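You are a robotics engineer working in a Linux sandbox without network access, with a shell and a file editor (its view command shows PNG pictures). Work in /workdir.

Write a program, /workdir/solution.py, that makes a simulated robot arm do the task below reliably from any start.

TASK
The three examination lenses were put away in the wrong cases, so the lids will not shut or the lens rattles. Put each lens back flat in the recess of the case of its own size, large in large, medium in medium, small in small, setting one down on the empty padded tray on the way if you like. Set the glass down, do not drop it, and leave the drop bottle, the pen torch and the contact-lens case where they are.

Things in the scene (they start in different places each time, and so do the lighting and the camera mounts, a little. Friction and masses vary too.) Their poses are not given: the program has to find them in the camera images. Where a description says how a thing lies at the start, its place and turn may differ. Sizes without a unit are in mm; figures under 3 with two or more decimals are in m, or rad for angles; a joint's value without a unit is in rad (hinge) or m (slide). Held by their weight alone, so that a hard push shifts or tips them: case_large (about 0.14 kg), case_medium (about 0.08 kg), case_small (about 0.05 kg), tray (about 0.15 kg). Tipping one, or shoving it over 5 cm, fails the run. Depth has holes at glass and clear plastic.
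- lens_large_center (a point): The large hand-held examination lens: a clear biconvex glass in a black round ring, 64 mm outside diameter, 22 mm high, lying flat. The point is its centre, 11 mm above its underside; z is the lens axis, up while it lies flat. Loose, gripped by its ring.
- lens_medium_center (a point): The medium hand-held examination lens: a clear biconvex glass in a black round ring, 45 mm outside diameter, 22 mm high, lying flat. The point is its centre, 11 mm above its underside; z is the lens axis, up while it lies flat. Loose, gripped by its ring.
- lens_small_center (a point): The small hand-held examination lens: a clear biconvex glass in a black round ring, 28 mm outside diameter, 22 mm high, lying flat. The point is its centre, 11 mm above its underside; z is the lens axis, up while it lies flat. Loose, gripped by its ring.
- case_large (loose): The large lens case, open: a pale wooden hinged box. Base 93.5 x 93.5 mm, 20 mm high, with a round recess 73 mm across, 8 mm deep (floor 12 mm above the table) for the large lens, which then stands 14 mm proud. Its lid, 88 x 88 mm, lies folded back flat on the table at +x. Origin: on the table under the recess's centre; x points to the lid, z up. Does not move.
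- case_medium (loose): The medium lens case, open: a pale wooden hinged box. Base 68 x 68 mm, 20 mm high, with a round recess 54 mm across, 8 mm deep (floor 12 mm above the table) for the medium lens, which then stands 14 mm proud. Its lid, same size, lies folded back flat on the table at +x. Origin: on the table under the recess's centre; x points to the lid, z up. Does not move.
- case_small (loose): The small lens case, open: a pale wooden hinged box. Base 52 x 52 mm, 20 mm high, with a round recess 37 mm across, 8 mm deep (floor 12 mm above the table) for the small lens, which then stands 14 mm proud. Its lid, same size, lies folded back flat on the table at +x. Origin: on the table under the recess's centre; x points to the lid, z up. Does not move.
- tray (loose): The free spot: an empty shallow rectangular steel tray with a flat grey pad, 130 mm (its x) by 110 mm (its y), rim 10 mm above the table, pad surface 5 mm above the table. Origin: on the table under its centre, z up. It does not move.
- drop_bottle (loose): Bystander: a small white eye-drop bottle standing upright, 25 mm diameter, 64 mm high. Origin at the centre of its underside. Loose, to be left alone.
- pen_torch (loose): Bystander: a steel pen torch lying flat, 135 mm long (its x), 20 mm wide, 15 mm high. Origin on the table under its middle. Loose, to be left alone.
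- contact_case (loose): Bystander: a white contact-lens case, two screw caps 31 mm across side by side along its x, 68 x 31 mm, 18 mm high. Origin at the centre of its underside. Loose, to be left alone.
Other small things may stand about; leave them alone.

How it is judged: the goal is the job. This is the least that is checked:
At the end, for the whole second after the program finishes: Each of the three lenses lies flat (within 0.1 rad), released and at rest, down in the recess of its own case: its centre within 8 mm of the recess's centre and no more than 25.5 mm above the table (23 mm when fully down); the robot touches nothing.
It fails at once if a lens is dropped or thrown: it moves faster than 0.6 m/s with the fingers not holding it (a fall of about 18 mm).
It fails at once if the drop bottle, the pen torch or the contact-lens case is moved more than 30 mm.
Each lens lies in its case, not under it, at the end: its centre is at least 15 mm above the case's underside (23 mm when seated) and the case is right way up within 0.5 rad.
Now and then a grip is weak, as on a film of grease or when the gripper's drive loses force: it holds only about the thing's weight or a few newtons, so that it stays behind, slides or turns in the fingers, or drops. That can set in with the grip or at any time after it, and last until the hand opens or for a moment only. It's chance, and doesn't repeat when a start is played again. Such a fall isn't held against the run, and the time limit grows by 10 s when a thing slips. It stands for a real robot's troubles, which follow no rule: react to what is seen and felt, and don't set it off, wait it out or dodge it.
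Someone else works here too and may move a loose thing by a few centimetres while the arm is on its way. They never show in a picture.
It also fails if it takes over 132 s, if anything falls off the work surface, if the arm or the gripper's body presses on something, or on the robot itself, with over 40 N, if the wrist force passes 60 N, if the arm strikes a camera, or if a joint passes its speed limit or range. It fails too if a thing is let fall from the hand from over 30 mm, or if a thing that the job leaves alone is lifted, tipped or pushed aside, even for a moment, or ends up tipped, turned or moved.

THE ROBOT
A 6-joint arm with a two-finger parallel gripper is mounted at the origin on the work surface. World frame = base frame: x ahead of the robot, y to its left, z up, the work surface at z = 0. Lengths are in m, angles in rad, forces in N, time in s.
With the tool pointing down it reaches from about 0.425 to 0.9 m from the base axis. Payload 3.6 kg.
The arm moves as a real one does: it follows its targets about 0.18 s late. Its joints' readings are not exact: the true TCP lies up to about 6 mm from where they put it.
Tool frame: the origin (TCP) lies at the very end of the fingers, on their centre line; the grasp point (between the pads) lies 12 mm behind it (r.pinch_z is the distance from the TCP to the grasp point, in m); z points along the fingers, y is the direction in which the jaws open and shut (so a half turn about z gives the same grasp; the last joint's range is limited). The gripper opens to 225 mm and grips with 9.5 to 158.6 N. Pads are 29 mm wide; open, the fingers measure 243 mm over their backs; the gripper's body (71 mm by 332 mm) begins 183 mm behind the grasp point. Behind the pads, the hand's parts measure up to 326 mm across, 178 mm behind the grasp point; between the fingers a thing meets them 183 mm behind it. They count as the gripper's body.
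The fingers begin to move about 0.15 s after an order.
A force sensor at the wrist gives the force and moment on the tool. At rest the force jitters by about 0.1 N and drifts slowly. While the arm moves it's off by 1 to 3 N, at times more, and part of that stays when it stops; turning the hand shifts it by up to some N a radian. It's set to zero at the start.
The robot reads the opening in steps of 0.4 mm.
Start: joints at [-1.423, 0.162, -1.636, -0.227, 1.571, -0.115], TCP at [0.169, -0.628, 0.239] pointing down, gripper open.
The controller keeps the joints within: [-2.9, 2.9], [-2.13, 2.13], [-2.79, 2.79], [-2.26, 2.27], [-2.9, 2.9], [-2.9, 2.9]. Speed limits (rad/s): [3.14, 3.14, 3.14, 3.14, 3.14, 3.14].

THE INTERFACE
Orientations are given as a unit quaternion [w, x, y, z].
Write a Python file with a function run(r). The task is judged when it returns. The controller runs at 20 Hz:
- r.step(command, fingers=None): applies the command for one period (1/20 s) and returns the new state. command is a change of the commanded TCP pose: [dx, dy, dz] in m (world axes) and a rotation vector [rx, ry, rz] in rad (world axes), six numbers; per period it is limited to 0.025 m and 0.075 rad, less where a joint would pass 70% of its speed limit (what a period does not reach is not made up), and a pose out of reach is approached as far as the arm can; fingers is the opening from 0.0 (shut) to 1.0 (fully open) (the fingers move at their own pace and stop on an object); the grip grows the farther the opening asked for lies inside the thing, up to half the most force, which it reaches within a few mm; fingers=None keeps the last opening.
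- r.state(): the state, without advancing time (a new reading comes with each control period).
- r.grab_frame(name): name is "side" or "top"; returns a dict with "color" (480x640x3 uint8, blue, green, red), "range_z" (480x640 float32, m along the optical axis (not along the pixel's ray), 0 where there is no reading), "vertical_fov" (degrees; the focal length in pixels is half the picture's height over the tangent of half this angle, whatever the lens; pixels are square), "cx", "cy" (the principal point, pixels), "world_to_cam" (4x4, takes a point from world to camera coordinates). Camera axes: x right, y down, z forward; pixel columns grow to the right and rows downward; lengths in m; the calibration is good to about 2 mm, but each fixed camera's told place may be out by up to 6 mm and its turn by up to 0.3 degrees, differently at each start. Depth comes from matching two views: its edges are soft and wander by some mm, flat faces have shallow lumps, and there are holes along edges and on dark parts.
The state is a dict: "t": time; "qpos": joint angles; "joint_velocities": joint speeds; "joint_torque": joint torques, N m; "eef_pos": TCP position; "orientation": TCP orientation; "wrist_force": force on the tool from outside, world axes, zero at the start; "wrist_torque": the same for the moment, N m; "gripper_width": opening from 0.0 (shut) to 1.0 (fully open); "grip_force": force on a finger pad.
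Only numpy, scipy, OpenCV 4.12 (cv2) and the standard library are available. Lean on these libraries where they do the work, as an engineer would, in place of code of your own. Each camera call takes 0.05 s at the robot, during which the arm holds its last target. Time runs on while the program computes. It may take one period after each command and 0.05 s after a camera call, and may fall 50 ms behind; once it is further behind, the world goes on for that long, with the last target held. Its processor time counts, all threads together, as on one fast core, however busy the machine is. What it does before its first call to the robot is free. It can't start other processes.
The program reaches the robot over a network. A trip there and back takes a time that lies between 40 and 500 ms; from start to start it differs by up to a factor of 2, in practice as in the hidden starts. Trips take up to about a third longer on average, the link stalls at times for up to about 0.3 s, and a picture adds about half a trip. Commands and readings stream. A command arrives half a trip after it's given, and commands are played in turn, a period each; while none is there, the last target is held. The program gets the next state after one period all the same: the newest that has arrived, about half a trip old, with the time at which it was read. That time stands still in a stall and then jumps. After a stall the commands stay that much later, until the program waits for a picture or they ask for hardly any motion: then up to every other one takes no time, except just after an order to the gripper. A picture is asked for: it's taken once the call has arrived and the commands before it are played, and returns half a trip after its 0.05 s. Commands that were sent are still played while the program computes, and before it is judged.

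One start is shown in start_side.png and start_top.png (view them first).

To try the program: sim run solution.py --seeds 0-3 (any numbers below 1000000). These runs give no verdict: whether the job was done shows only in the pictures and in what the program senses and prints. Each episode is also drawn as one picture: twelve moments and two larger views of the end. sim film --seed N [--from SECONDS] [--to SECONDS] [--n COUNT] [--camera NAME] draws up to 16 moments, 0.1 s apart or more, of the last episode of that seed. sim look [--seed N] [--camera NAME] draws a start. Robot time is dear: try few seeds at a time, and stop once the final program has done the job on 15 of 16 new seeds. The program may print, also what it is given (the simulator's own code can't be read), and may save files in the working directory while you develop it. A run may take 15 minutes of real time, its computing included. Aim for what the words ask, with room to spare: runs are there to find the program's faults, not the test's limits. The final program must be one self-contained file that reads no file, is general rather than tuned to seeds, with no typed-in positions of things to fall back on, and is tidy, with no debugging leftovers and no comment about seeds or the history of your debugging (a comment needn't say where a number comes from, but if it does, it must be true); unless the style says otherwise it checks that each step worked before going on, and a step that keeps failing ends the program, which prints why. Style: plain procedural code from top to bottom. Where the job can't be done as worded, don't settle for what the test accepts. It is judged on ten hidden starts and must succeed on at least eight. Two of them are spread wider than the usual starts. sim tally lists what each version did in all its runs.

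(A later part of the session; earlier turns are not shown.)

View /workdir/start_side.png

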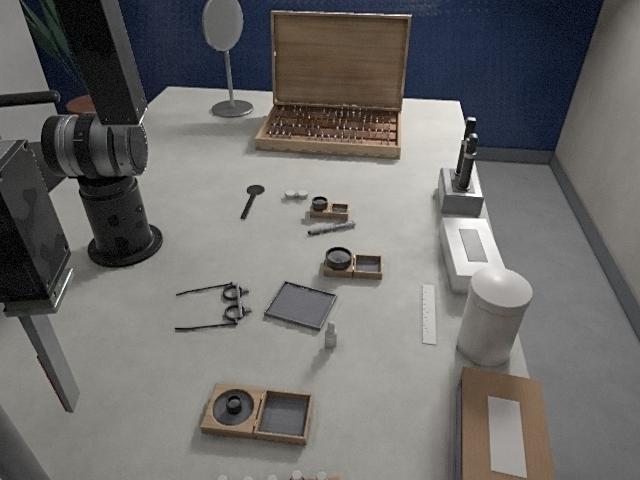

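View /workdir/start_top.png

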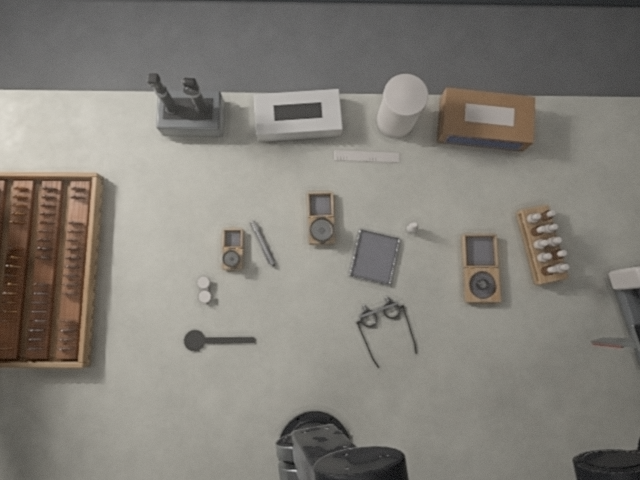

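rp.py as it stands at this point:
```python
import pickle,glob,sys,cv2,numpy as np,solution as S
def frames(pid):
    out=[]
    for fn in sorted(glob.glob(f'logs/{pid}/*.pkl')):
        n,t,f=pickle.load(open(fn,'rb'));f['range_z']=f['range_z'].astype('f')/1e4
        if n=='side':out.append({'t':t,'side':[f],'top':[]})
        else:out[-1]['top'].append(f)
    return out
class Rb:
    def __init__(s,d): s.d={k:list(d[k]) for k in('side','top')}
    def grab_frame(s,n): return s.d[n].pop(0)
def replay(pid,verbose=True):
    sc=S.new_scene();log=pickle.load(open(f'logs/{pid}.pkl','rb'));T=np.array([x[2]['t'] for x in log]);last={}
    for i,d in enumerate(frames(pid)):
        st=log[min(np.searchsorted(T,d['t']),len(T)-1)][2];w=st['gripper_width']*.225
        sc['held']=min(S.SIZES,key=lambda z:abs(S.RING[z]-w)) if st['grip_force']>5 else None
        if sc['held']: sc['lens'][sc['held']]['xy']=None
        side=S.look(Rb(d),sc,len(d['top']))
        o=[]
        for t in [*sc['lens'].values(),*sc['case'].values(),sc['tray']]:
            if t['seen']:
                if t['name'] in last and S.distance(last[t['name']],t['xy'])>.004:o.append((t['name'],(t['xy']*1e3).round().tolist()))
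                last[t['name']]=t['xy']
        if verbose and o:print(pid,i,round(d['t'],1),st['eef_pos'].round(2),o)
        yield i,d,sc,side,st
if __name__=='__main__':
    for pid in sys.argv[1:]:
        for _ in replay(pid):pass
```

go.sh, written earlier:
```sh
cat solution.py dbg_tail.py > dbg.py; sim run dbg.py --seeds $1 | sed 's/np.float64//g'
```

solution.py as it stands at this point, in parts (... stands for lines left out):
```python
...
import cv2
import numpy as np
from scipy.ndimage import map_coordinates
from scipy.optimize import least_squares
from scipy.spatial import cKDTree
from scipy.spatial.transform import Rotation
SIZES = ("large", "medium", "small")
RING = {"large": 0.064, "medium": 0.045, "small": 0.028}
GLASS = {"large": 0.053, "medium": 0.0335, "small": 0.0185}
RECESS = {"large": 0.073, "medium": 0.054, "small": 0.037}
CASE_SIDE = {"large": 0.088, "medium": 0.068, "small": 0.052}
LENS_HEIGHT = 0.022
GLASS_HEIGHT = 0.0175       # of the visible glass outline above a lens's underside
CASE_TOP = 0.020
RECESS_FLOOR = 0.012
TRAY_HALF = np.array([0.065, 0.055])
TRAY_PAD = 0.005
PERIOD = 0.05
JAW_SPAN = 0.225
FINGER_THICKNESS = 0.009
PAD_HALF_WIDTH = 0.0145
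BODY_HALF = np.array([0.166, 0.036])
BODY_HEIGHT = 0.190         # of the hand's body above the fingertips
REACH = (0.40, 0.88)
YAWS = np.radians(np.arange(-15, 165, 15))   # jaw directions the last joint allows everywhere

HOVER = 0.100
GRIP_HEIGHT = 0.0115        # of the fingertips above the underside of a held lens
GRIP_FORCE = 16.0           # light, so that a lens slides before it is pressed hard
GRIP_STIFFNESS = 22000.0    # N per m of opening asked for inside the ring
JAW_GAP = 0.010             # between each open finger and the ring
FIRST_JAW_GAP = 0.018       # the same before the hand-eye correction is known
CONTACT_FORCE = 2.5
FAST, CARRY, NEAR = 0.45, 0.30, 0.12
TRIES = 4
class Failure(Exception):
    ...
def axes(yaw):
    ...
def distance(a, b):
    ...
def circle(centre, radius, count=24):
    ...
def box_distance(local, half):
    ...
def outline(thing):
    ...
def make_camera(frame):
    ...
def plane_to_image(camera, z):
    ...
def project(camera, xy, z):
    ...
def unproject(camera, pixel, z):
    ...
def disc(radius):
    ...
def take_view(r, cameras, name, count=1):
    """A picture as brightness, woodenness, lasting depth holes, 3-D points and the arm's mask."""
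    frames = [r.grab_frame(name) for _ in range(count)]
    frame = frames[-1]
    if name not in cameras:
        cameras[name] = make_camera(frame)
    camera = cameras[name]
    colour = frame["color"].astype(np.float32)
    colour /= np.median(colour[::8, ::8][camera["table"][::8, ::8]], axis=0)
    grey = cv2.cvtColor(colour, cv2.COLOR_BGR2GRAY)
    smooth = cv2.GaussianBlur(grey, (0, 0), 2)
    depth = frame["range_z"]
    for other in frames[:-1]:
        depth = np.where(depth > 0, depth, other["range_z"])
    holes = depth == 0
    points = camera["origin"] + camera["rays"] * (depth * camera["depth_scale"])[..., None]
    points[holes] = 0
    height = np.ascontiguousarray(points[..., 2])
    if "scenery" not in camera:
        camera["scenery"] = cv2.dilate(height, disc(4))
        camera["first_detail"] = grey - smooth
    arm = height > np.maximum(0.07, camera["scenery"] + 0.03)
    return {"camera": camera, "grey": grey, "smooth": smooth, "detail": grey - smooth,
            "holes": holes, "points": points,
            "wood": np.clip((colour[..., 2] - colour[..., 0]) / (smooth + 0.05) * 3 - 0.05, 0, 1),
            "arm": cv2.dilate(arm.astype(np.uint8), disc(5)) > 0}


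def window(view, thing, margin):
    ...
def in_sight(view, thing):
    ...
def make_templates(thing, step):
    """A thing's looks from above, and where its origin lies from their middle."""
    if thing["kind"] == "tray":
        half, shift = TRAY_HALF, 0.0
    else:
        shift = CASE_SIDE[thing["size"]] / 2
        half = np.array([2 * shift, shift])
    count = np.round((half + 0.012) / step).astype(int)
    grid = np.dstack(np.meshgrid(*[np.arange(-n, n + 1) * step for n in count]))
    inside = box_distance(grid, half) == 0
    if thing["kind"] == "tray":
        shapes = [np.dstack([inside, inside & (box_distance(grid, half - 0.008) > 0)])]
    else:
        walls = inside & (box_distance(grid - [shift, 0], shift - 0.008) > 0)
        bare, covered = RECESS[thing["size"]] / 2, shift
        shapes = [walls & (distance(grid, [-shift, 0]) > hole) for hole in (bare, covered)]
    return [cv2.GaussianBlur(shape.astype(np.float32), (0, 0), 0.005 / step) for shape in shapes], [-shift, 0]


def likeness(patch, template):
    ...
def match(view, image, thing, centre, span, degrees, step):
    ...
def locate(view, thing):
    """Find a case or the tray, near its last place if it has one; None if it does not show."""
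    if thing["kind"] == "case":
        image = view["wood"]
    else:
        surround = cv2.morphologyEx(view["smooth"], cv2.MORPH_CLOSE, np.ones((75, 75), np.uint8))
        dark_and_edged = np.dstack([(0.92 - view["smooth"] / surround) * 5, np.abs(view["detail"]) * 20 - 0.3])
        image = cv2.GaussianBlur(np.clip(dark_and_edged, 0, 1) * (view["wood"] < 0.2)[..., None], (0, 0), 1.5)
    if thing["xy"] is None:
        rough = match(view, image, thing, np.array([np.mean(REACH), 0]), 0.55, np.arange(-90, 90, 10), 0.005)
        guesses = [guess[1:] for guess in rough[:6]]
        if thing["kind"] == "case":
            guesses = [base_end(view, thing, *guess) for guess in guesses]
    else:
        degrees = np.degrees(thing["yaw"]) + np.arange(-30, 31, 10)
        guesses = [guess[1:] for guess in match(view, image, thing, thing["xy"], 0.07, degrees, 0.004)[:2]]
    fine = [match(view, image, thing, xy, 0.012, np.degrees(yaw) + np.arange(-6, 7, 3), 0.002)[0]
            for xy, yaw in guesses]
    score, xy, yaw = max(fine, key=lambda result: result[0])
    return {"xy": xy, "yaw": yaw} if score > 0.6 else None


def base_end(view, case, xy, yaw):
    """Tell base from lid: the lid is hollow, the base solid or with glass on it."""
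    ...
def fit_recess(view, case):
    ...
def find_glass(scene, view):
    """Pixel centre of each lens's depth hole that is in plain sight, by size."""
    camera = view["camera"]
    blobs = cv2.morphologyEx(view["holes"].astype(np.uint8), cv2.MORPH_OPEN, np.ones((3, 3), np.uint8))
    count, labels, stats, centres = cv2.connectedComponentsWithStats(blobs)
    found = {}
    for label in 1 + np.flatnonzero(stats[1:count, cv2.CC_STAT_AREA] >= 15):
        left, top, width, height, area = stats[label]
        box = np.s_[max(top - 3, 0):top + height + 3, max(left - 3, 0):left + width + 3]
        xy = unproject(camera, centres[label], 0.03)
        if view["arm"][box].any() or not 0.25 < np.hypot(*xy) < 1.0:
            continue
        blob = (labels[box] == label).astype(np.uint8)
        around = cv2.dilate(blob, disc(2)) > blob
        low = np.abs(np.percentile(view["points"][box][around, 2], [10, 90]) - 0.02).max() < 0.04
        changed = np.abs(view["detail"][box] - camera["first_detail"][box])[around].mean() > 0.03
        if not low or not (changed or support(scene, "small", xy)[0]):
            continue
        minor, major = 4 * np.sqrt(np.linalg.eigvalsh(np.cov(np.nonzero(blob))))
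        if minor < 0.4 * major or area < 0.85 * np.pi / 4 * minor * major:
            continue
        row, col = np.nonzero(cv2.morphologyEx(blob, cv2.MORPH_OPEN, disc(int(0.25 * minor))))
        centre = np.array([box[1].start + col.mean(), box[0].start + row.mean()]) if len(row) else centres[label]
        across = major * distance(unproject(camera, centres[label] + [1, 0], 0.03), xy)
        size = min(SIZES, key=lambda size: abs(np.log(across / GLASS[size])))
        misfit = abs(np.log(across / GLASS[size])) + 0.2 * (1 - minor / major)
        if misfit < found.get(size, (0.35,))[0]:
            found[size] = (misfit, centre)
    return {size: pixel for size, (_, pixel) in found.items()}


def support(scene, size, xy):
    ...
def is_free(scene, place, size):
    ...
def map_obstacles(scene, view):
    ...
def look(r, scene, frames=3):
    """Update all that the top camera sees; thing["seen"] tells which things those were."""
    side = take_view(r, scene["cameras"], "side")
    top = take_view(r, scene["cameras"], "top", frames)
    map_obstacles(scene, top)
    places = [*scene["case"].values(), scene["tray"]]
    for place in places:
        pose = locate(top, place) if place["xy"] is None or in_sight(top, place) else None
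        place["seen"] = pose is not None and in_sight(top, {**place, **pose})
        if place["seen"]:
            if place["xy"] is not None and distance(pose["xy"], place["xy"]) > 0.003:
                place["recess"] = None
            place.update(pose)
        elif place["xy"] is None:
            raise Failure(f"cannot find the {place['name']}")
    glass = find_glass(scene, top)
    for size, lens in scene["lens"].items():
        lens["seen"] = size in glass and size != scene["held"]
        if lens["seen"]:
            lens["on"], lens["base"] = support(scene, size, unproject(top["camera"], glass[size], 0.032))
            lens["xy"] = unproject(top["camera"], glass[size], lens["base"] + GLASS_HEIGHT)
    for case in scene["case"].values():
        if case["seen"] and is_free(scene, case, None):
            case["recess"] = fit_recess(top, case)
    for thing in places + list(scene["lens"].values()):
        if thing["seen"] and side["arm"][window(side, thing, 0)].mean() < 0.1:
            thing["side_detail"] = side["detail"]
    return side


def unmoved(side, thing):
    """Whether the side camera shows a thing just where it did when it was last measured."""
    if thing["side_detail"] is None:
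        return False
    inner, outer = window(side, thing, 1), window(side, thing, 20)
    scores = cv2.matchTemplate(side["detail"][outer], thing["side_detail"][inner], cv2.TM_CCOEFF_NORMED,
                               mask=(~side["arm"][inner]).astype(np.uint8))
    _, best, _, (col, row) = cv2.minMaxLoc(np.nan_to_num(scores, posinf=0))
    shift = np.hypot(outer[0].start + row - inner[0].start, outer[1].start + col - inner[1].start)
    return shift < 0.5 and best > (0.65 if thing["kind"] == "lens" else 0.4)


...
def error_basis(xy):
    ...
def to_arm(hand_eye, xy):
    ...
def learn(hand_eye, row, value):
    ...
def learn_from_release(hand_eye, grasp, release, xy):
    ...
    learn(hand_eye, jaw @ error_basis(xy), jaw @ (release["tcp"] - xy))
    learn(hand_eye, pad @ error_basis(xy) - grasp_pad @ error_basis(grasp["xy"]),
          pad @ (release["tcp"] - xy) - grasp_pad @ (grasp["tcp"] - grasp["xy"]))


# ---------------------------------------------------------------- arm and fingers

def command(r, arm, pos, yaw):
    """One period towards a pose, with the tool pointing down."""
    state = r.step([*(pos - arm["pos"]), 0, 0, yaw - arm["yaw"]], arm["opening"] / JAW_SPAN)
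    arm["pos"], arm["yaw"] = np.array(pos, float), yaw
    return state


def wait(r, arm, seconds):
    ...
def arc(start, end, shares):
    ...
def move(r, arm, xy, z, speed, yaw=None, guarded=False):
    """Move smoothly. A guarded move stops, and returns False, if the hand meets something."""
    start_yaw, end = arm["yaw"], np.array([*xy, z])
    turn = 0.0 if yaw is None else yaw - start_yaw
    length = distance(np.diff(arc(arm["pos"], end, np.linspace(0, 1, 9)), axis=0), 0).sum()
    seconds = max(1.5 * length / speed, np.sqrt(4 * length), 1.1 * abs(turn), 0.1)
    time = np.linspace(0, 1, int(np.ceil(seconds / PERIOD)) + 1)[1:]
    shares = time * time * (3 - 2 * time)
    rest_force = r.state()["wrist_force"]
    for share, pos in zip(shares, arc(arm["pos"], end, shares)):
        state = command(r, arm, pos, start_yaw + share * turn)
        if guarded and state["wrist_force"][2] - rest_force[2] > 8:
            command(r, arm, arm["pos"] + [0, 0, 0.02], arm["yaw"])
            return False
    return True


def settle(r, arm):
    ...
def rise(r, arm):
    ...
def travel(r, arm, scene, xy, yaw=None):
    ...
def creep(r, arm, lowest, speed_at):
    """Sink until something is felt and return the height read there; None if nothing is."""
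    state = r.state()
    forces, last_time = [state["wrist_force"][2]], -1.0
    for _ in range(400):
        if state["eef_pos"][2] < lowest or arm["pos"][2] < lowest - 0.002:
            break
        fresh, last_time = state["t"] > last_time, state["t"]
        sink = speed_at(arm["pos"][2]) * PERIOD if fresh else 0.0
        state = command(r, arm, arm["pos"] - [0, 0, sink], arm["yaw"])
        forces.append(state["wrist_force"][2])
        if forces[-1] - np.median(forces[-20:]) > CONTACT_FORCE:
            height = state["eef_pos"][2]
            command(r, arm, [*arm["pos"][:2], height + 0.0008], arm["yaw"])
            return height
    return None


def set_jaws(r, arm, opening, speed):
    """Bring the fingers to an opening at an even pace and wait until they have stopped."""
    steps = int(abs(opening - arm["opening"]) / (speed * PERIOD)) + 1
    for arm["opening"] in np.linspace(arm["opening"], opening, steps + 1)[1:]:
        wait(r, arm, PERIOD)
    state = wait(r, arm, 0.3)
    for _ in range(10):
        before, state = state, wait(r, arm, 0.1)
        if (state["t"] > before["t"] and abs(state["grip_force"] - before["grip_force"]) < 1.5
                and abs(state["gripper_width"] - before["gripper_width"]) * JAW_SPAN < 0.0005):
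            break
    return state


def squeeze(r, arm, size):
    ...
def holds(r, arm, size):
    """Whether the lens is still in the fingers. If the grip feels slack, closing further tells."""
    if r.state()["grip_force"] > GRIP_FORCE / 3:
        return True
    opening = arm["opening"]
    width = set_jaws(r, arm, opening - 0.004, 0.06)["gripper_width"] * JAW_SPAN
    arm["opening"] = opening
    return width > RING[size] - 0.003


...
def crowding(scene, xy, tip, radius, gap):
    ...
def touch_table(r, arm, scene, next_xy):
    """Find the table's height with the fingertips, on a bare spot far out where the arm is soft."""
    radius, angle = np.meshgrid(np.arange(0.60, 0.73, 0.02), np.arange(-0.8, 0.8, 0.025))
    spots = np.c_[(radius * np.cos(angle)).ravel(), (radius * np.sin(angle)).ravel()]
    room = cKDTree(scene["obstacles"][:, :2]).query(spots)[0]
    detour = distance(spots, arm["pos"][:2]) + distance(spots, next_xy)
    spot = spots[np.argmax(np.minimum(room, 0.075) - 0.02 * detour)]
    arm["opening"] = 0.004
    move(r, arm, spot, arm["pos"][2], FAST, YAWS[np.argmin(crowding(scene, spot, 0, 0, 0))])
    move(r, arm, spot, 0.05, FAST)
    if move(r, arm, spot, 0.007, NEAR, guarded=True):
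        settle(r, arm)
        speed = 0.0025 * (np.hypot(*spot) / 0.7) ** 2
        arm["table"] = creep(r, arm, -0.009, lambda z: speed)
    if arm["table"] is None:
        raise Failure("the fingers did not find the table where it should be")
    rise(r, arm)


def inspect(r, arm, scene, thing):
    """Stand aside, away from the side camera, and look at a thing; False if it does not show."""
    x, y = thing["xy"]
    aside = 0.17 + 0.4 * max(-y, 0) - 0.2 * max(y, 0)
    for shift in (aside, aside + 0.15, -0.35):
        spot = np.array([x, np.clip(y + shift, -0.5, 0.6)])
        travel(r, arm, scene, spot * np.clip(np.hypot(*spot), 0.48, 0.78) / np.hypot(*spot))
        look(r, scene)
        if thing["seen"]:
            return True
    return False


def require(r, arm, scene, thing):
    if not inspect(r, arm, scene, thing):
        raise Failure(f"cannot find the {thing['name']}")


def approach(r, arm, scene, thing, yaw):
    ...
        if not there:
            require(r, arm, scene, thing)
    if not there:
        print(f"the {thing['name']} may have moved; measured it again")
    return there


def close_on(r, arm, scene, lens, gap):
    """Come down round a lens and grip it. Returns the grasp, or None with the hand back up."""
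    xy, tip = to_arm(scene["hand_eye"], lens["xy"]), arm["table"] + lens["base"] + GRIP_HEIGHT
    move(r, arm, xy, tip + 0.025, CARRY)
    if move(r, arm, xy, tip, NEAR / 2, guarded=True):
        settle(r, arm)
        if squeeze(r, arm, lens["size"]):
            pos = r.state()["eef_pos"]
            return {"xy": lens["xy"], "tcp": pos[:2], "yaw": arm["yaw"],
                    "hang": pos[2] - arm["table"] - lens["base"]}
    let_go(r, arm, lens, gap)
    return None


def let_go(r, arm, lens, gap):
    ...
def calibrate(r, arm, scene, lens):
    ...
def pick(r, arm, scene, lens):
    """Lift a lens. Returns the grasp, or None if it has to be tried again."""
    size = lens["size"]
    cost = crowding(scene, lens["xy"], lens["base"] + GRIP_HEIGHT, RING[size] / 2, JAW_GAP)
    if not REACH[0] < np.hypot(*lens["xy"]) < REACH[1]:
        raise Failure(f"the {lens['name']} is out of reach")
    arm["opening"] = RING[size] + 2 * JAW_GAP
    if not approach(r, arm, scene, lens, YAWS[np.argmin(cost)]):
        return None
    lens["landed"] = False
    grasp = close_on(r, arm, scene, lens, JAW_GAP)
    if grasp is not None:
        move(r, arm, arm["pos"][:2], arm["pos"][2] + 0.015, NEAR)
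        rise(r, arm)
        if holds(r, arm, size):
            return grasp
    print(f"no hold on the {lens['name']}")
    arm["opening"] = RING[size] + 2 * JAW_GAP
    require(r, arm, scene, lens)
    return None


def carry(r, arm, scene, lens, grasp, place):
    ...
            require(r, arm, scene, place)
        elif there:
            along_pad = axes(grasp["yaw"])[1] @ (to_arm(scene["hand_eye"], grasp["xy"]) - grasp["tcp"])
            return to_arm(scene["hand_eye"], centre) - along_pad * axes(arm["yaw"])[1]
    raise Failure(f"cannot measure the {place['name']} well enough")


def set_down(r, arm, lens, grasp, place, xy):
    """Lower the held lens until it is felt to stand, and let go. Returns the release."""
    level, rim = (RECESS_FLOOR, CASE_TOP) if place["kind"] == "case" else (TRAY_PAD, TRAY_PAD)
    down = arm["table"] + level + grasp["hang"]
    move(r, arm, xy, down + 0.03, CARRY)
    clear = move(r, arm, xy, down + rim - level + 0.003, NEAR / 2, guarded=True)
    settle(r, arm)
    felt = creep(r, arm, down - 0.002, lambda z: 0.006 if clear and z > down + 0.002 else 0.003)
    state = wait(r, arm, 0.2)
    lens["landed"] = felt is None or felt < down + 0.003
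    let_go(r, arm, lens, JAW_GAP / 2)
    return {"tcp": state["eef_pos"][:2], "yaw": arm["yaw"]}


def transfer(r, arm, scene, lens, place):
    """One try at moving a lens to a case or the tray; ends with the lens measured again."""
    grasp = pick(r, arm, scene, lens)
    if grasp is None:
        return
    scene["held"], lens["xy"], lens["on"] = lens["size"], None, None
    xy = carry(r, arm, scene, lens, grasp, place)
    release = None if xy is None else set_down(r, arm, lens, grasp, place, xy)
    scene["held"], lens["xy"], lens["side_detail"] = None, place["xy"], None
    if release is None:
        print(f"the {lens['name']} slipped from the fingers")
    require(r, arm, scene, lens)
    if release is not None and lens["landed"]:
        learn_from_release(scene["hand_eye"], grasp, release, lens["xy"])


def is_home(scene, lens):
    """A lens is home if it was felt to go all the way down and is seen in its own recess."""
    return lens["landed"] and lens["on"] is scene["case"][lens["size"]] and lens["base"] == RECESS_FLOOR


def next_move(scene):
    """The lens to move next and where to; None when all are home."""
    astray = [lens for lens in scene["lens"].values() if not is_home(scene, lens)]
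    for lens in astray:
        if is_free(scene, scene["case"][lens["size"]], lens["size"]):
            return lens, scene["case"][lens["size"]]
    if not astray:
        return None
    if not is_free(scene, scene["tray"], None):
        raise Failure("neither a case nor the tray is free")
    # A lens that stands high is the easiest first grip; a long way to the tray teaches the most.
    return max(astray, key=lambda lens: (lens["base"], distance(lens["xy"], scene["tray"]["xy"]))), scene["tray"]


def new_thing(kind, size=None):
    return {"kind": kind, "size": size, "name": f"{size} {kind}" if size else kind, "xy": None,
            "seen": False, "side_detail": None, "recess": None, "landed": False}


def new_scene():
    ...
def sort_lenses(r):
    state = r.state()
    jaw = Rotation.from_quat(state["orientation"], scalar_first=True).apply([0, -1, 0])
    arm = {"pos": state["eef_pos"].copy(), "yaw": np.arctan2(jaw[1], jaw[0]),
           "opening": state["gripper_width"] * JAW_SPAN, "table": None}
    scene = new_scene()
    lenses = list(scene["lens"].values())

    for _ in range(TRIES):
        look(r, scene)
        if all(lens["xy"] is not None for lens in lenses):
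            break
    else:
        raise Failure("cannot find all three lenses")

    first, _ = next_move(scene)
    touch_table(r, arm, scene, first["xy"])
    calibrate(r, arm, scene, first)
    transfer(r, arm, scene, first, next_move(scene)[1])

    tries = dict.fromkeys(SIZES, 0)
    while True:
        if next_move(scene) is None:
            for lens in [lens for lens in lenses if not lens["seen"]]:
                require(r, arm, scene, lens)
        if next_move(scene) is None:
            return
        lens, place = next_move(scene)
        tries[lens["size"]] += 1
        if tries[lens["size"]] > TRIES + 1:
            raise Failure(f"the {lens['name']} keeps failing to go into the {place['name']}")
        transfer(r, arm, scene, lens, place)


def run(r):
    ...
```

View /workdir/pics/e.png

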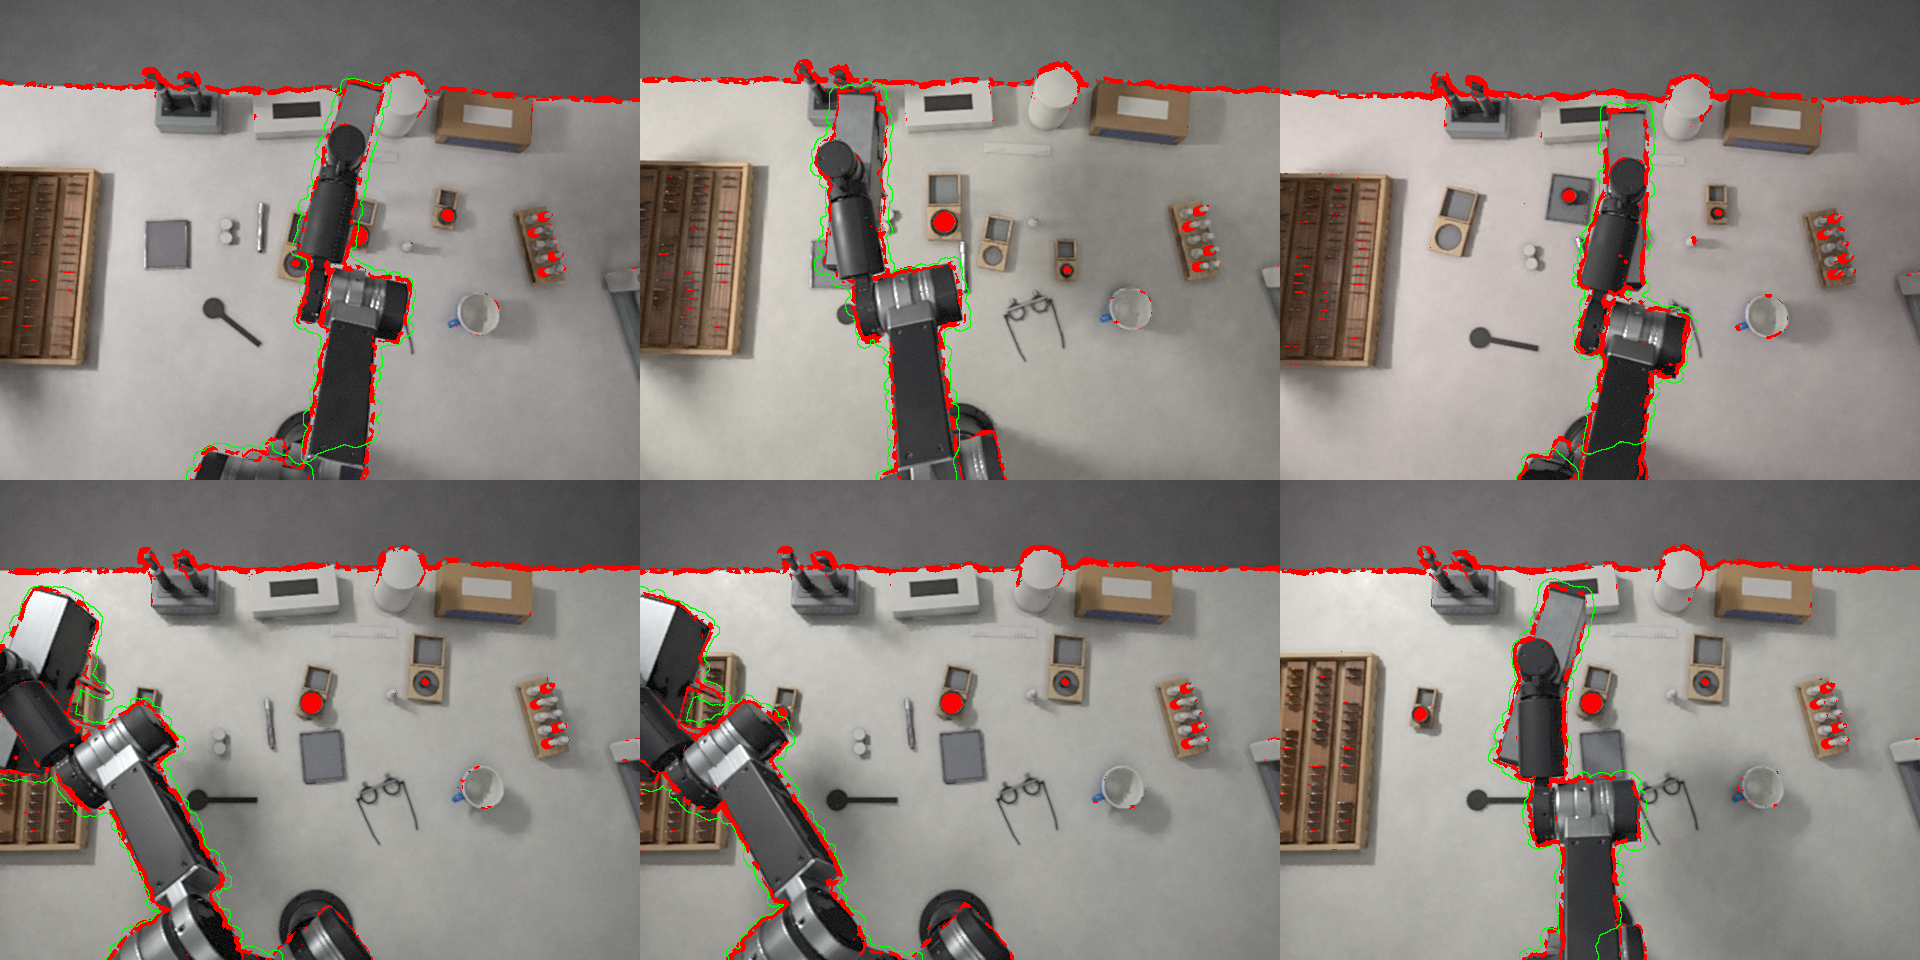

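```bash
cd /workdir; python3 - <<'E'
s=open('solution.py').read()
def rep(a,b):
    global s
    assert s.count(a)==1,a
    s=s.replace(a,b)
rep('''        camera["first_detail"] = grey - smooth
''','''        camera["first_holes"] = cv2.dilate(holes.astype(np.uint8), disc(2)) > 0
''')
rep('''        changed = np.abs(view["detail"][box] - camera["first_detail"][box])[around].mean() > 0.03
        if not low or not (changed or support(scene, "small", xy)[0]):
''','''        new = camera["first_holes"][box][blob > 0].mean() < 0.5
        if not low or not (new or support(scene, "small", xy)[0]):
''')
rep('''        lens["seen"] = size in glass and size != scene["held"]
        if lens["seen"]:
            lens["on"], lens["base"] = support(scene, size, unproject(top["camera"], glass[size], 0.032))
''','''        lens["seen"] = False
        if size not in glass or size == scene["held"]:
            continue
        xy = unproject(top["camera"], glass[size], RECESS_FLOOR + GLASS_HEIGHT)
        if lens["xy"] is None or in_sight(top, lens) or distance(xy, lens["xy"]) < 0.07:
            lens["seen"] = True
            lens["on"], lens["base"] = support(scene, size, xy)
''')
rep('''        guesses = [guess[1:] for guess in match(view, image, thing, thing["xy"], 0.07, degrees, 0.004)[:2]]
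    fine = [match(view, image, thing, xy, 0.012, np.degrees(yaw) + np.arange(-6, 7, 3), 0.002)[0]
            for xy, yaw in guesses]
    score, xy, yaw = max(fine, key=lambda result: result[0])
    return {"xy": xy, "yaw": yaw} if score > 0.6 else None
''','''        guesses = [guess[1:] for guess in match(view, image, thing, thing["xy"], 0.07, degrees, 0.004)[:2]]
        guesses.append((thing["xy"], thing["yaw"]))
    fine = [match(view, image, thing, xy, 0.012, np.degrees(yaw) + np.arange(-6, 7, 3), 0.002)[0]
            for xy, yaw in guesses]
    score, xy, yaw = max(fine, key=lambda result: result[0])
    if thing["xy"] is not None and fine[-1][0] > score - 0.1:
        score, xy, yaw = fine[-1]
    return {"xy": xy, "yaw": yaw} if score > 0.6 else None
''')
a=s.index("def inspect");b=s.index("def require")
s=s[:a]+'''def hides(arm, spot, camera, thing):
    """Whether the hand or the wrist, hovering over spot, would hide a thing from a camera."""
    jaw, inward = axes(arm["yaw"])[0], -spot / np.hypot(*spot)
    parts = [(*(spot + side * jaw), z) for side in (-0.03, 0.03) for z in (0.12, 0.17, 0.22)]
    parts += [(*(spot + side * jaw), z) for side in np.linspace(-0.15, 0.15, 7) for z in (0.30, 0.36, 0.42)]
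    parts += [(*(spot + back * inward), z) for back in np.linspace(0, 0.25, 6) for z in (0.50, 0.57, 0.63)]
    sights = np.array([[*xy, CASE_TOP] for xy in outline(thing)]) - camera["origin"]
    sights /= np.linalg.norm(sights, axis=1, keepdims=True)
    return np.linalg.norm(np.cross(sights[:, None], parts - camera["origin"]), axis=-1).min() < 0.07


def inspect(r, arm, scene, thing):
    """Draw the arm in, swing it clear of a thing and look at it; False if it does not show."""
    bearings = np.arange(-0.9, 1.05, 0.1)
    spots = LOOK_RADIUS * np.c_[np.cos(bearings), np.sin(bearings)]
    cost = np.array([2 * hides(arm, spot, scene["cameras"]["top"], thing)
                     + 0.3 * hides(arm, spot, scene["cameras"]["side"], thing) for spot in spots])
    for _ in range(3):
        spot = spots[np.argmin(cost + distance(spots, arm["pos"][:2]))]
        travel(r, arm, scene, spot)
        look(r, scene)
        if thing["seen"]:
            return True
        cost += distance(spots, spot) < 0.25
    return False


'''+s[b:]
rep('''HOVER = 0.100
''','''HOVER = 0.100
LOOK_RADIUS = 0.47          # drawn in this far, the forearm hides nothing within reach
''')
rep('''    first, _ = next_move(scene)
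    touch_table(r, arm, scene, first["xy"])
    calibrate(r, arm, scene, first)
    transfer(r, arm, scene, first, next_move(scene)[1])
''','''    first, _ = next_move(scene)
    touch_table(r, arm, scene, first["xy"])
    calibrate(r, arm, scene, first)
''')
rep('''        if thing["seen"] and side["arm"][window(side, thing, 0)].mean() < 0.1:
''','''        hidden = side["arm"][window(side, thing, 0)] if thing["seen"] else []
        if np.count_nonzero(hidden) < 0.1 * np.size(hidden):
''')
open('solution.py','w').write(s)
E
cat > tune.py <<'E'
from rp import *
import itertools
P=[17176,17177,17175,17174,30536,30616]
data=[]
for pid in P:
    for i,d,sc,side,st in replay(pid):
        for t in [*sc['lens'].values(),*sc['case'].values(),sc['tray']]:
            if t['xy'] is not None and t['side_detail'] is not None and S.distance(t['xy'],st['eef_pos'][:2])<.025 and not t['seen']:
                inner,outer=S.window(side,t,1),S.window(side,t,20)
                sco=cv2.matchTemplate(side["detail"][outer],t["side_detail"][inner],cv2.TM_CCOEFF_NORMED,mask=(~side["arm"][inner]).astype('u1'))
                _,b,_,c=cv2.minMaxLoc(sco);print('   ',pid,i,t['name'],round(b,2),np.subtract(c,19),round(float(sco[19,19]),2),round(side['arm'][inner].mean(),2))
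        if i%4==2:
            c=sc['cameras'];v=S.take_view(Rb(d),c,'top',len(d['top']))
            for t in sc['case'].values():
                if t['seen']:data.append((v,dict(t)))
src=open('solution.py').read()
for wall,pad,cov,blur in itertools.product([.006,.008],[0,.002],[0,.003],[.005,.0065]):
    g={};exec(src.replace("shift - 0.008) > 0","shift - %f) > 0"%wall).replace("inside = box_distance(grid, half) == 0","inside = box_distance(grid, half) <= %f"%pad).replace("/ 2, shift\n","/ 2, shift-%f\n"%cov).replace("0.005 / step","%f / step"%blur),g)
    r={z:[] for z in S.SIZES}
    for v,t in data:r[t['size']].append(g['match'](v,v['wood'],t,t['xy'],.008,np.degrees(t['yaw'])+np.array([-3,0,3]),.002)[0][0])
    print(wall,pad,cov,blur,[(round(min(x),2),round(float(np.mean(x)),2)) for x in r.values()])
E
python3 tune.py | grep -v "^[0-9]* [0-9]* [0-9.]* \[.*lens'"
```

```text
    17176 1 medium lens 0.95 [0 0] 0.95 0.39
    17176 1 small case 0.95 [0 0] 0.95 0.12
    17176 3 medium lens 0.97 [0 0] 0.97 0.0
    17176 3 small case 0.97 [0 0] 0.97 0.0
    17176 7 small case 0.92 [0 0] 0.92 0.02
    17176 9 medium lens 0.98 [0 0] 0.98 0.0
    17176 9 small case 0.98 [0 0] 0.98 0.0
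    17176 10 tray 0.8 [0 0] 0.8 0.0
    17176 13 small lens 0.65 [0 0] 0.65 0.0
    17176 13 large case 0.82 [0 0] 0.82 0.0
    17176 15 small lens 0.88 [0 0] 0.88 0.0
    17176 15 large case 0.97 [0 0] 0.97 0.0
    17176 16 small case 0.98 [0 0] 0.98 0.0
    17176 18 large lens 0.99 [0 0] 0.99 0.0
    17176 18 medium case 0.99 [0 0] 0.99 0.0
    17176 19 large case 0.89 [0 0] 0.89 0.06
    17176 21 tray 0.71 [0 0] 0.71 0.0
    17176 22 medium case 0.81 [0 0] 0.81 0.0
    17177 1 medium lens 0.98 [0 0] 0.98 0.26
    17177 1 small case 0.97 [0 0] 0.97 0.07
    17177 3 medium lens 0.97 [0 0] 0.97 0.0
    17177 3 small case 0.97 [0 0] 0.97 0.0
    17177 4 tray 0.98 [0 0] 0.98 0.0
    17177 7 small lens 0.71 [0 0] 0.71 0.0
    17177 7 large case 0.88 [0 0] 0.88 0.0
    17177 8 small case 0.95 [0 0] 0.95 0.0
    17177 10 large lens 0.94 [0 0] 0.94 0.0
    17177 10 medium case 0.94 [0 0] 0.94 0.0
    17177 11 large case 0.92 [0 0] 0.92 0.05
    17177 14 medium lens 0.98 [0 0] 0.98 0.0
    17177 14 tray 0.98 [0 0] 0.98 0.0
    17177 15 medium case 0.87 [0 0] 0.87 0.0
    17175 1 medium lens 0.97 [0 0] 0.97 0.26
    17175 1 small case 0.97 [0 0] 0.97 0.1
    17175 3 medium lens 0.97 [0 0] 0.97 0.0
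    17175 3 small case 0.95 [0 0] 0.95 0.0
    17175 4 tray 0.99 [0 0] 0.99 0.07
    17175 6 small lens 0.98 [0 0] 0.98 0.0
    17175 6 large case 0.98 [0 0] 0.98 0.0
    17175 7 small case 0.88 [0 0] 0.88 0.01
    17175 9 large lens 0.73 [0 0] 0.73 0.0
    17175 9 medium case 0.71 [0 0] 0.71 0.0
    17175 10 large case 0.92 [0 0] 0.92 0.02
    17175 14 medium lens 0.73 [0 0] 0.73 0.0
    17175 14 tray 0.77 [0 0] 0.77 0.0
    17175 15 medium case 0.95 [0 0] 0.95 0.0
    17174 1 medium lens 0.99 [0 0] 0.99 0.01
    17174 1 small case 0.96 [0 0] 0.96 0.0
    17174 5 medium lens 0.75 [1 0] 0.65 0.0
    17174 5 small case 0.78 [0 0] 0.78 0.0
    17174 9 medium lens 0.75 [1 0] 0.65 0.0
    17174 9 small case 0.79 [0 0] 0.79 0.0
    17174 13 medium lens 0.93 [0 0] 0.93 0.0
    17174 13 small case 0.79 [0 0] 0.79 0.0
    17174 14 tray 0.96 [0 0] 0.96 0.01
    17174 16 small lens 0.98 [0 0] 0.98 0.0
    17174 16 large case 0.97 [0 0] 0.97 0.0
17174 17 69.2 [0.53 0.45 0.1 ] [('tray', [424.0, -21.0])]
    17174 17 small case 0.96 [0 0] 0.96 0.0
    17174 21 large lens 0.99 [0 0] 0.99 0.0
    17174 21 medium case 0.98 [0 0] 0.98 0.0
    17174 22 large case 0.97 [0 0] 0.97 0.05
    17174 24 medium lens 0.98 [0 0] 0.98 0.0
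    17174 24 tray 0.98 [0 0] 0.98 0.0
    17174 25 medium case 0.51 [0 0] 0.51 0.0
    30536 1 medium lens 0.98 [0 0] 0.98 0.14
    30536 1 small case 0.96 [0 0] 0.96 0.04
    30536 3 medium lens 0.99 [0 0] 0.99 0.0
    30536 3 small case 0.98 [0 0] 0.98 0.0
    30536 4 tray 0.98 [0 0] 0.98 0.0
    30536 7 small lens 0.97 [0 0] 0.97 0.0
    30536 7 large case 0.97 [0 0] 0.97 0.0
    30536 8 small case 0.97 [0 0] 0.97 0.0
    30536 10 large lens 0.92 [0 0] 0.92 0.0
    30536 10 medium case 0.94 [0 0] 0.94 0.0
    30536 11 large case 0.95 [0 0] 0.95 0.0
    30536 13 medium lens 0.98 [0 0] 0.98 0.0
    30536 13 tray 0.78 [0 0] 0.78 0.0
    30536 14 medium case 0.95 [0 0] 0.95 0.0
    30616 1 medium lens 0.97 [0 0] 0.97 0.0
    30616 1 small case 0.95 [0 0] 0.95 0.0
    30616 4 medium lens 0.79 [0 0] 0.79 0.0
    30616 4 small case 0.75 [0 0] 0.75 0.0
    30616 5 tray 0.87 [0 0] 0.87 0.11
    30616 7 small lens 0.68 [0 0] 0.68 0.0
    30616 7 large case 0.77 [0 0] 0.77 0.0
    30616 8 small case 0.57 [0 0] 0.57 0.0
    30616 11 large lens 0.84 [0 0] 0.84 0.0
    30616 11 medium case 0.76 [0 0] 0.76 0.0
30616 12 65.1 [ 0.58 -0.08  0.1 ] [('medium case', [452.0, 144.0])]
    30616 12 large case 0.97 [0 0] 0.97 0.0
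    30616 14 medium lens 0.89 [0 0] 0.89 0.0
    30616 14 tray 0.85 [0 0] 0.85 0.03
    30616 15 medium case 0.54 [0 0] 0.54 0.0
0.006 0 0 0.005 [(0.89, 0.95), (0.91, 0.93), (0.67, 0.9)]
0.006 0 0 0.0065 [(0.89, 0.96), (0.9, 0.93), (0.65, 0.91)]
0.006 0 0.003 0.005 [(0.89, 0.95), (0.89, 0.93), (0.67, 0.9)]
0.006 0 0.003 0.0065 [(0.89, 0.96), (0.87, 0.92), (0.65, 0.91)]
0.006 0.002 0 0.005 [(0.89, 0.95), (0.91, 0.93), (0.72, 0.91)]
0.006 0.002 0 0.0065 [(0.89, 0.96), (0.9, 0.93), (0.71, 0.92)]
0.006 0.002 0.003 0.005 [(0.89, 0.95), (0.89, 0.93), (0.72, 0.91)]
0.006 0.002 0.003 0.0065 [(0.89, 0.96), (0.87, 0.92), (0.72, 0.93)]
0.008 0 0 0.005 [(0.9, 0.94), (0.89, 0.92), (0.67, 0.89)]
0.008 0 0 0.0065 [(0.9, 0.94), (0.87, 0.91), (0.65, 0.89)]
0.008 0 0.003 0.005 [(0.9, 0.94), (0.9, 0.93), (0.67, 0.89)]
0.008 0 0.003 0.0065 [(0.9, 0.94), (0.89, 0.92), (0.65, 0.89)]
0.008 0.002 0 0.005 [(0.9, 0.94), (0.89, 0.92), (0.73, 0.91)]
0.008 0.002 0 0.0065 [(0.9, 0.94), (0.87, 0.91), (0.71, 0.91)]
0.008 0.002 0.003 0.005 [(0.9, 0.94), (0.9, 0.93), (0.73, 0.91)]
0.008 0.002 0.003 0.0065 [(0.9, 0.94), (0.89, 0.92), (0.71, 0.91)]
```

```bash
cd /workdir; python3 - <<'E'
s=open('solution.py').read()
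def rep(a,b):
    global s
    assert s.count(a)==1,a
    s=s.replace(a,b)
rep("shift - 0.008) > 0","shift - 0.006) > 0")
rep("inside = box_distance(grid, half) == 0","inside = box_distance(grid, half) < 0.002")
rep("/ 2, shift\n","/ 2, shift - 0.001\n")
rep("0.005 / step","0.0055 / step")
rep("(0.65 if thing","(0.55 if thing")
rep('''    arm["pos"], arm["yaw"] = np.array(pos, float), yaw
    return state
''','''    arm["pos"], arm["yaw"] = np.array(pos, float), yaw
    if not slack(state):
        arm["gripped_at"] = state["eef_pos"][:2]
    return state
''')
rep('''def command(r,''','''def slack(state):
    return state["grip_force"] < GRIP_FORCE / 3


def command(r,''')
rep('''A guarded move stops, and returns False, if the hand meets something."""''',
'''A guarded move backs off, and returns False, on a push from below or a lost grip."""''')
rep('''    rest_force = r.state()["wrist_force"]
''','''    start = r.state()
''')
rep('''        if guarded and state["wrist_force"][2] - rest_force[2] > 8:
''','''        if guarded and (state["wrist_force"][2] - start["wrist_force"][2] > 8 or slack(state) > slack(start)):
''')
rep('''    """Sink until something is felt and return the height read there; None if nothing is."""
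    state = r.state()
''','''    """Sink until something is felt and return the height read there; None if not, or the grip is lost."""
    state = start = r.state()
''')
rep('''        if state["eef_pos"][2] < lowest or arm["pos"][2] < lowest - 0.002:
''','''        if state["eef_pos"][2] < lowest or arm["pos"][2] < lowest - 0.001 or slack(state) > slack(start):
''')
rep('''    if r.state()["grip_force"] > GRIP_FORCE / 3:
''','''    if not slack(r.state()):
''')
rep('''def set_jaws(''','''def feeling_speed(xy):
    """A pace at which the fingertips may meet something hard; the arm is stiffer near its base."""
    return 0.003 * (np.hypot(*xy) / 0.7) ** 2


def set_jaws(''')
rep('''        speed = 0.0025 * (np.hypot(*spot) / 0.7) ** 2
        arm["table"] = creep(r, arm, -0.009, lambda z: speed)
''','''        arm["table"] = creep(r, arm, -0.009, lambda z: feeling_speed(spot))
''')
rep('''def close_on(r, arm, scene, lens, gap):
    """Come down round a lens and grip it. Returns the grasp, or None with the hand back up."""
    xy, tip = to_arm(scene["hand_eye"], lens["xy"]), arm["table"] + lens["base"] + GRIP_HEIGHT
    move(r, arm, xy, tip + 0.025, CARRY)
    if move(r, arm, xy, tip, NEAR / 2, guarded=True):
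        settle(r, arm)
''','''def close_on(r, arm, scene, lens, gap, crowded=False):
    """Come down round a lens and grip it. Returns the grasp, or None with the hand back up."""
    xy, tip = to_arm(scene["hand_eye"], lens["xy"]), arm["table"] + lens["base"] + GRIP_HEIGHT
    clear = max(tip, arm["table"] + CASE_TOP + 0.003) if crowded else tip
    move(r, arm, xy, clear + 0.025, CARRY)
    if move(r, arm, xy, clear, NEAR, guarded=True):
        settle(r, arm)
        if clear > tip:
            creep(r, arm, tip, lambda z: 1.5 * feeling_speed(xy))
''')
rep('''    grasp = close_on(r, arm, scene, lens, JAW_GAP)
''','''    grasp = close_on(r, arm, scene, lens, JAW_GAP, crowded=lens["on"] is None and cost.min() > 0.05)
''')
a=s.index("def set_down");b=s.index("def next_move")
s=s[:a]+'''def set_down(r, arm, lens, grasp, place, xy):
    """Lower the held lens until it is felt to stand, and let go. Returns the release; None if it is lost."""
    level, rim = (RECESS_FLOOR, CASE_TOP) if place["kind"] == "case" else (TRAY_PAD, TRAY_PAD)
    down = arm["table"] + level + grasp["hang"]
    felt = None
    for _ in range(TRIES):
        move(r, arm, xy, min(arm["pos"][2], down + 0.035), CARRY)
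        if not holds(r, arm, lens["size"]):
            return None
        if move(r, arm, xy, min(arm["pos"][2], down + rim - level + 0.003), NEAR / 2, guarded=True):
            settle(r, arm)
            if not holds(r, arm, lens["size"]):
                return None
            felt = creep(r, arm, down - 0.002, lambda z: 0.007 if z > down + 0.0015 else 0.003)
            if felt is not None or arm["pos"][2] < down:
                break
    else:
        raise Failure(f"something keeps the {lens['name']} from going down to the {place['name']}")
    state = wait(r, arm, 0.2)
    lens["landed"] = felt is not None and felt < down + 0.0025
    let_go(r, arm, lens, JAW_GAP / 2)
    return {"tcp": state["eef_pos"][:2], "yaw": arm["yaw"]}


def transfer(r, arm, scene, lens, place):
    """One try at moving a lens to a case or the tray; ends with the lens measured again."""
    grasp = pick(r, arm, scene, lens)
    if grasp is None:
        return
    scene["held"], lens["xy"], lens["side_detail"] = lens["size"], None, None
    xy = carry(r, arm, scene, lens, grasp, place)
    release = None if xy is None else set_down(r, arm, lens, grasp, place, xy)
    scene["held"], lens["xy"] = None, arm["gripped_at"]
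    if release is None:
        print(f"the {lens['name']} slipped from the fingers")
    require(r, arm, scene, lens)
    if lens["landed"]:
        learn_from_release(scene["hand_eye"], grasp, release, lens["xy"])


def is_home(scene, lens):
    """A lens is home if it was felt to go all the way down and is seen in its own recess."""
    case = scene["case"][lens["size"]]
    play = (RECESS[lens["size"]] - RING[lens["size"]]) / 2
    centre, doubt = (case["xy"], 0.004) if case["recess"] is None else (case["recess"], 0.001)
    return lens["landed"] and distance(lens["xy"], centre) < play + doubt


'''+s[b:]
open('solution.py','w').write(s)
E
rm -rf logs/*; bash go.sh 8-13
```

```text
seed 8: ran (81.28 s, 2.89 s of it while the program computed)
  peaks (forces smoothed over 0.04 s; joint_speed as a share of its limit): {'wrist_N': 17.85, 'joint_speed': 0.49}
  printed:
    [8.7] creep -2.1 r 0.7
    [22.9]   shifted medium lens [-0.4, -7.3]
    [34.9] creep 0.2 r 0.55
    [37.7] medium lens -> tray [399.3, 368.6] off [5.2, 2.8] tmpl [0.0, 0.0] landed True surprise [(6.8, 4.8), (-1.2, 5.0), (-4.9, 3.5), (-2.3, 3.6)] Fmax 6.4
    [49.7] creep -0.2 r 0.66
    [52.8] small lens -> small case [525.2, -408.0] off [0.3, -2.1] tmpl [1.3, -2.3] landed True surprise [(0.4, 0.7), (1.3, 0.7)] Fmax 9.2
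    [63.4] creep 0.1 r 0.45
    [66.3] large lens -> large case [435.8, -137.6] off [1.5, -0.2] tmpl [1.8, -1.1] landed True surprise [(-0.6, 0.8), (-0.6, 0.6)] Fmax 12.3
    [77.0] creep -0.0 r 0.57
    [79.9] medium lens -> medium case [562.5, 104.1] off [0.7, -0.6] tmpl [2.7, -1.2] landed True surprise [(-0.0, 0.7), (0.4, 0.7)] Fmax 7.7
    all three lenses are in their own cases
    logs/10477.pkl
seed 9: ran (84.78 s, 2.55 s of it while the program computed)
  peaks (forces smoothed over 0.04 s; joint_speed as a share of its limit): {'wrist_N': 19.5, 'joint_speed': 0.42}
  printed:
    [9.0] creep -2.1 r 0.66
    [23.4]   shifted large lens [9.3, 2.7]
    [30.1]   shifted medium case [-3.4, -2.8]
    [33.0] creep 0.1 r 0.53
    [36.0] large lens -> tray [525.9, -101.4] off [-0.4, -2.6] tmpl [0.0, 0.0] landed True surprise [(-5.3, 4.7), (-7.9, 4.7), (1.7, 1.6), (0.2, 1.5)] Fmax 8.3
    [48.4] creep 0.2 r 0.5
    [51.2] medium lens -> medium case [477.4, 191.5] off [0.5, 0.6] tmpl [1.3, -0.4] landed True surprise [(0.0, 0.6), (-0.6, 1.3)] Fmax 7.5
    [64.2] creep 0.1 r 0.65
    [67.5] small lens -> small case [526.9, -384.2] off [-1.1, -0.0] tmpl [0.6, -2.7] landed True surprise [(1.4, 1.3), (-0.5, 1.0)] Fmax 6.3
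    [74.7]   shifted tray [0.8, 4.4]
    [78.6] creep -0.2 r 0.69
    [81.8]   shifted tray [-0.8, -4.4]
    [81.8] large lens -> large case [601.8, 355.6] off [0.8, -0.9] tmpl [2.2, -1.9] landed True surprise [(-0.3, 0.9), (0.7, 0.7)] Fmax 5.6
    all three lenses are in their own cases
    logs/10480.pkl
seed 10: ran (82.57 s, 2.74 s of it while the program computed)
  peaks (forces smoothed over 0.04 s; joint_speed as a share of its limit): {'wrist_N': 17.69, 'joint_speed': 0.42}
  printed:
    [9.9] creep -2.0 r 0.6
    [24.1]   shifted medium lens [3.8, -7.9]
    [35.4] creep 0.0 r 0.68
    [38.4] medium lens -> tray [600.9, -337.8] off [-2.5, -2.4] tmpl [0.0, 0.0] landed True surprise [(6.4, 4.7), (-6.0, 4.7), (3.0, 2.8), (1.9, 2.7)] Fmax 7.3
    [49.1] creep -0.2 r 0.67
    [52.3] small lens -> small case [603.7, 301.0] off [1.1, -1.0] tmpl [1.3, -0.8] landed True surprise [(-0.4, 0.7), (0.9, 0.6)] Fmax 7.9
    [62.5] creep 0.1 r 0.53
    [65.3] large lens -> large case [513.0, 132.1] off [1.1, 0.6] tmpl [2.0, -1.9] landed True surprise [(-0.4, 0.7), (-0.8, 0.4)] Fmax 8.3
    [76.8] creep 0.0 r 0.62
    [79.7] medium lens -> medium case [627.3, -25.6] off [1.2, -0.4] tmpl [2.5, -1.1] landed True surprise [(-0.6, 0.5), (0.3, 0.6)] Fmax 6.9
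    all three lenses are in their own cases
    logs/10476.pkl
seed 11: ran (81.83 s, 2.54 s of it while the program computed)
  peaks (forces smoothed over 0.04 s; joint_speed as a share of its limit): {'wrist_N': 17.34, 'joint_speed': 0.4}
  printed:
    [10.2] creep -2.1 r 0.64
    [26.0]   shifted tray [0.2, 4.0]
    [36.2] creep 0.1 r 0.68
    [39.4] large lens -> tray [562.0, -385.1] off [-1.7, -1.2] tmpl [0.0, 0.0] landed True surprise [(-0.1, 4.7), (-0.5, 4.7), (2.2, 3.1), (2.4, 3.0)] Fmax 6.7
    [49.4] creep -0.1 r 0.67
    [52.5] medium lens -> medium case [585.2, 321.3] off [0.9, -0.3] tmpl [1.2, -0.3] landed True surprise [(-0.3, 0.7), (0.0, 0.5)] Fmax 7.7
    [64.3] creep -0.1 r 0.56
    [67.1] small lens -> small case [550.0, 117.0] off [1.0, 0.5] tmpl [1.1, -1.3] landed True surprise [(-0.3, 0.6), (-0.7, 0.4)] Fmax 9.5
    [77.7] creep 0.2 r 0.52
    [80.4] large lens -> large case [474.8, -217.6] off [1.2, -1.0] tmpl [1.2, -1.6] landed True surprise [(-0.6, 0.7), (0.3, 0.5)] Fmax 9.5
    all three lenses are in their own cases
    logs/10482.pkl
seed 12: ran (82.93 s, 2.27 s of it while the program computed)
  peaks (forces smoothed over 0.04 s; joint_speed as a share of its limit): {'wrist_N': 18.5, 'joint_speed': 0.44}
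  printed:
    [8.4] creep -2.1 r 0.64
    [32.1] creep 0.1 r 0.44
    [34.9] medium lens -> tray [392.8, 193.0] off [3.7, 1.6] tmpl [0.0, 0.0] landed True surprise [(2.9, 4.7), (2.0, 4.9), (-3.0, 2.6), (-1.4, 2.6)] Fmax 10.3
    [45.6] creep 0.0 r 0.54
    [48.8] small lens -> small case [450.1, -295.0] off [-0.0, -0.1] tmpl [1.6, -1.8] landed True surprise [(0.6, 0.7), (-0.4, 0.5)] Fmax 7.7
    [61.4] creep 0.2 r 0.58
    [64.2] large lens -> large case [557.1, -147.8] off [-0.0, 0.4] tmpl [0.9, -0.6] landed True surprise [(0.6, 0.6), (-1.0, 0.7)] Fmax 9.3
    [78.4] creep -0.2 r 0.65
    [81.5] medium lens -> medium case [581.9, 291.3] off [1.4, 0.1] tmpl [1.5, -1.5] landed True surprise [(-0.7, 0.9), (-0.2, 1.7)] Fmax 8.5
    all three lenses are in their own cases
    logs/25171.pkl
seed 13: ran (82.96 s, 2.27 s of it while the program computed)
  peaks (forces smoothed over 0.04 s; joint_speed as a share of its limit): {'wrist_N': 18.8, 'joint_speed': 0.42}
  printed:
    [9.6] creep -2.0 r 0.62
    [12.3]   shifted tray [1.4, 3.8]
    [35.3] creep 0.2 r 0.49
    [38.6] large lens -> tray [340.3, -349.7] off [-3.5, -4.5] tmpl [0.0, 0.0] landed True surprise [(-2.7, 4.6), (-2.4, 4.7), (2.8, 3.1), (2.5, 3.1)] Fmax 8.8
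    [48.5] creep -0.1 r 0.6
    [51.5] medium lens -> medium case [569.4, 219.4] off [1.2, -0.5] tmpl [2.1, 0.2] landed True surprise [(-0.6, 0.7), (0.5, 0.5)] Fmax 6.7
    [62.2] creep 0.1 r 0.5
    [65.2] small lens -> small case [496.0, -76.2] off [1.1, -1.3] tmpl [0.8, -0.7] landed True surprise [(-0.4, 0.6), (0.9, 0.8)] Fmax 9.1
    [78.5] creep -0.1 r 0.62
    [81.6] large lens -> large case [516.2, 351.9] off [1.0, 0.3] tmpl [1.2, -1.6] landed True surprise [(-0.5, 0.7), (-0.2, 0.7)] Fmax 7.3
    all three lenses are in their own cases
    logs/26074.pkl
seed 8 drawn, picture: /workdir/pics/film_31_8.png
seed 9 drawn, picture: /workdir/pics/film_31_9.png
seed 10 drawn, picture: /workdir/pics/film_31_10.png
seed 11 drawn, picture: /workdir/pics/film_31_11.png
seed 12 drawn, picture: /workdir/pics/film_31_12.png
seed 13 drawn, picture: /workdir/pics/film_31_13.png
6 run
```

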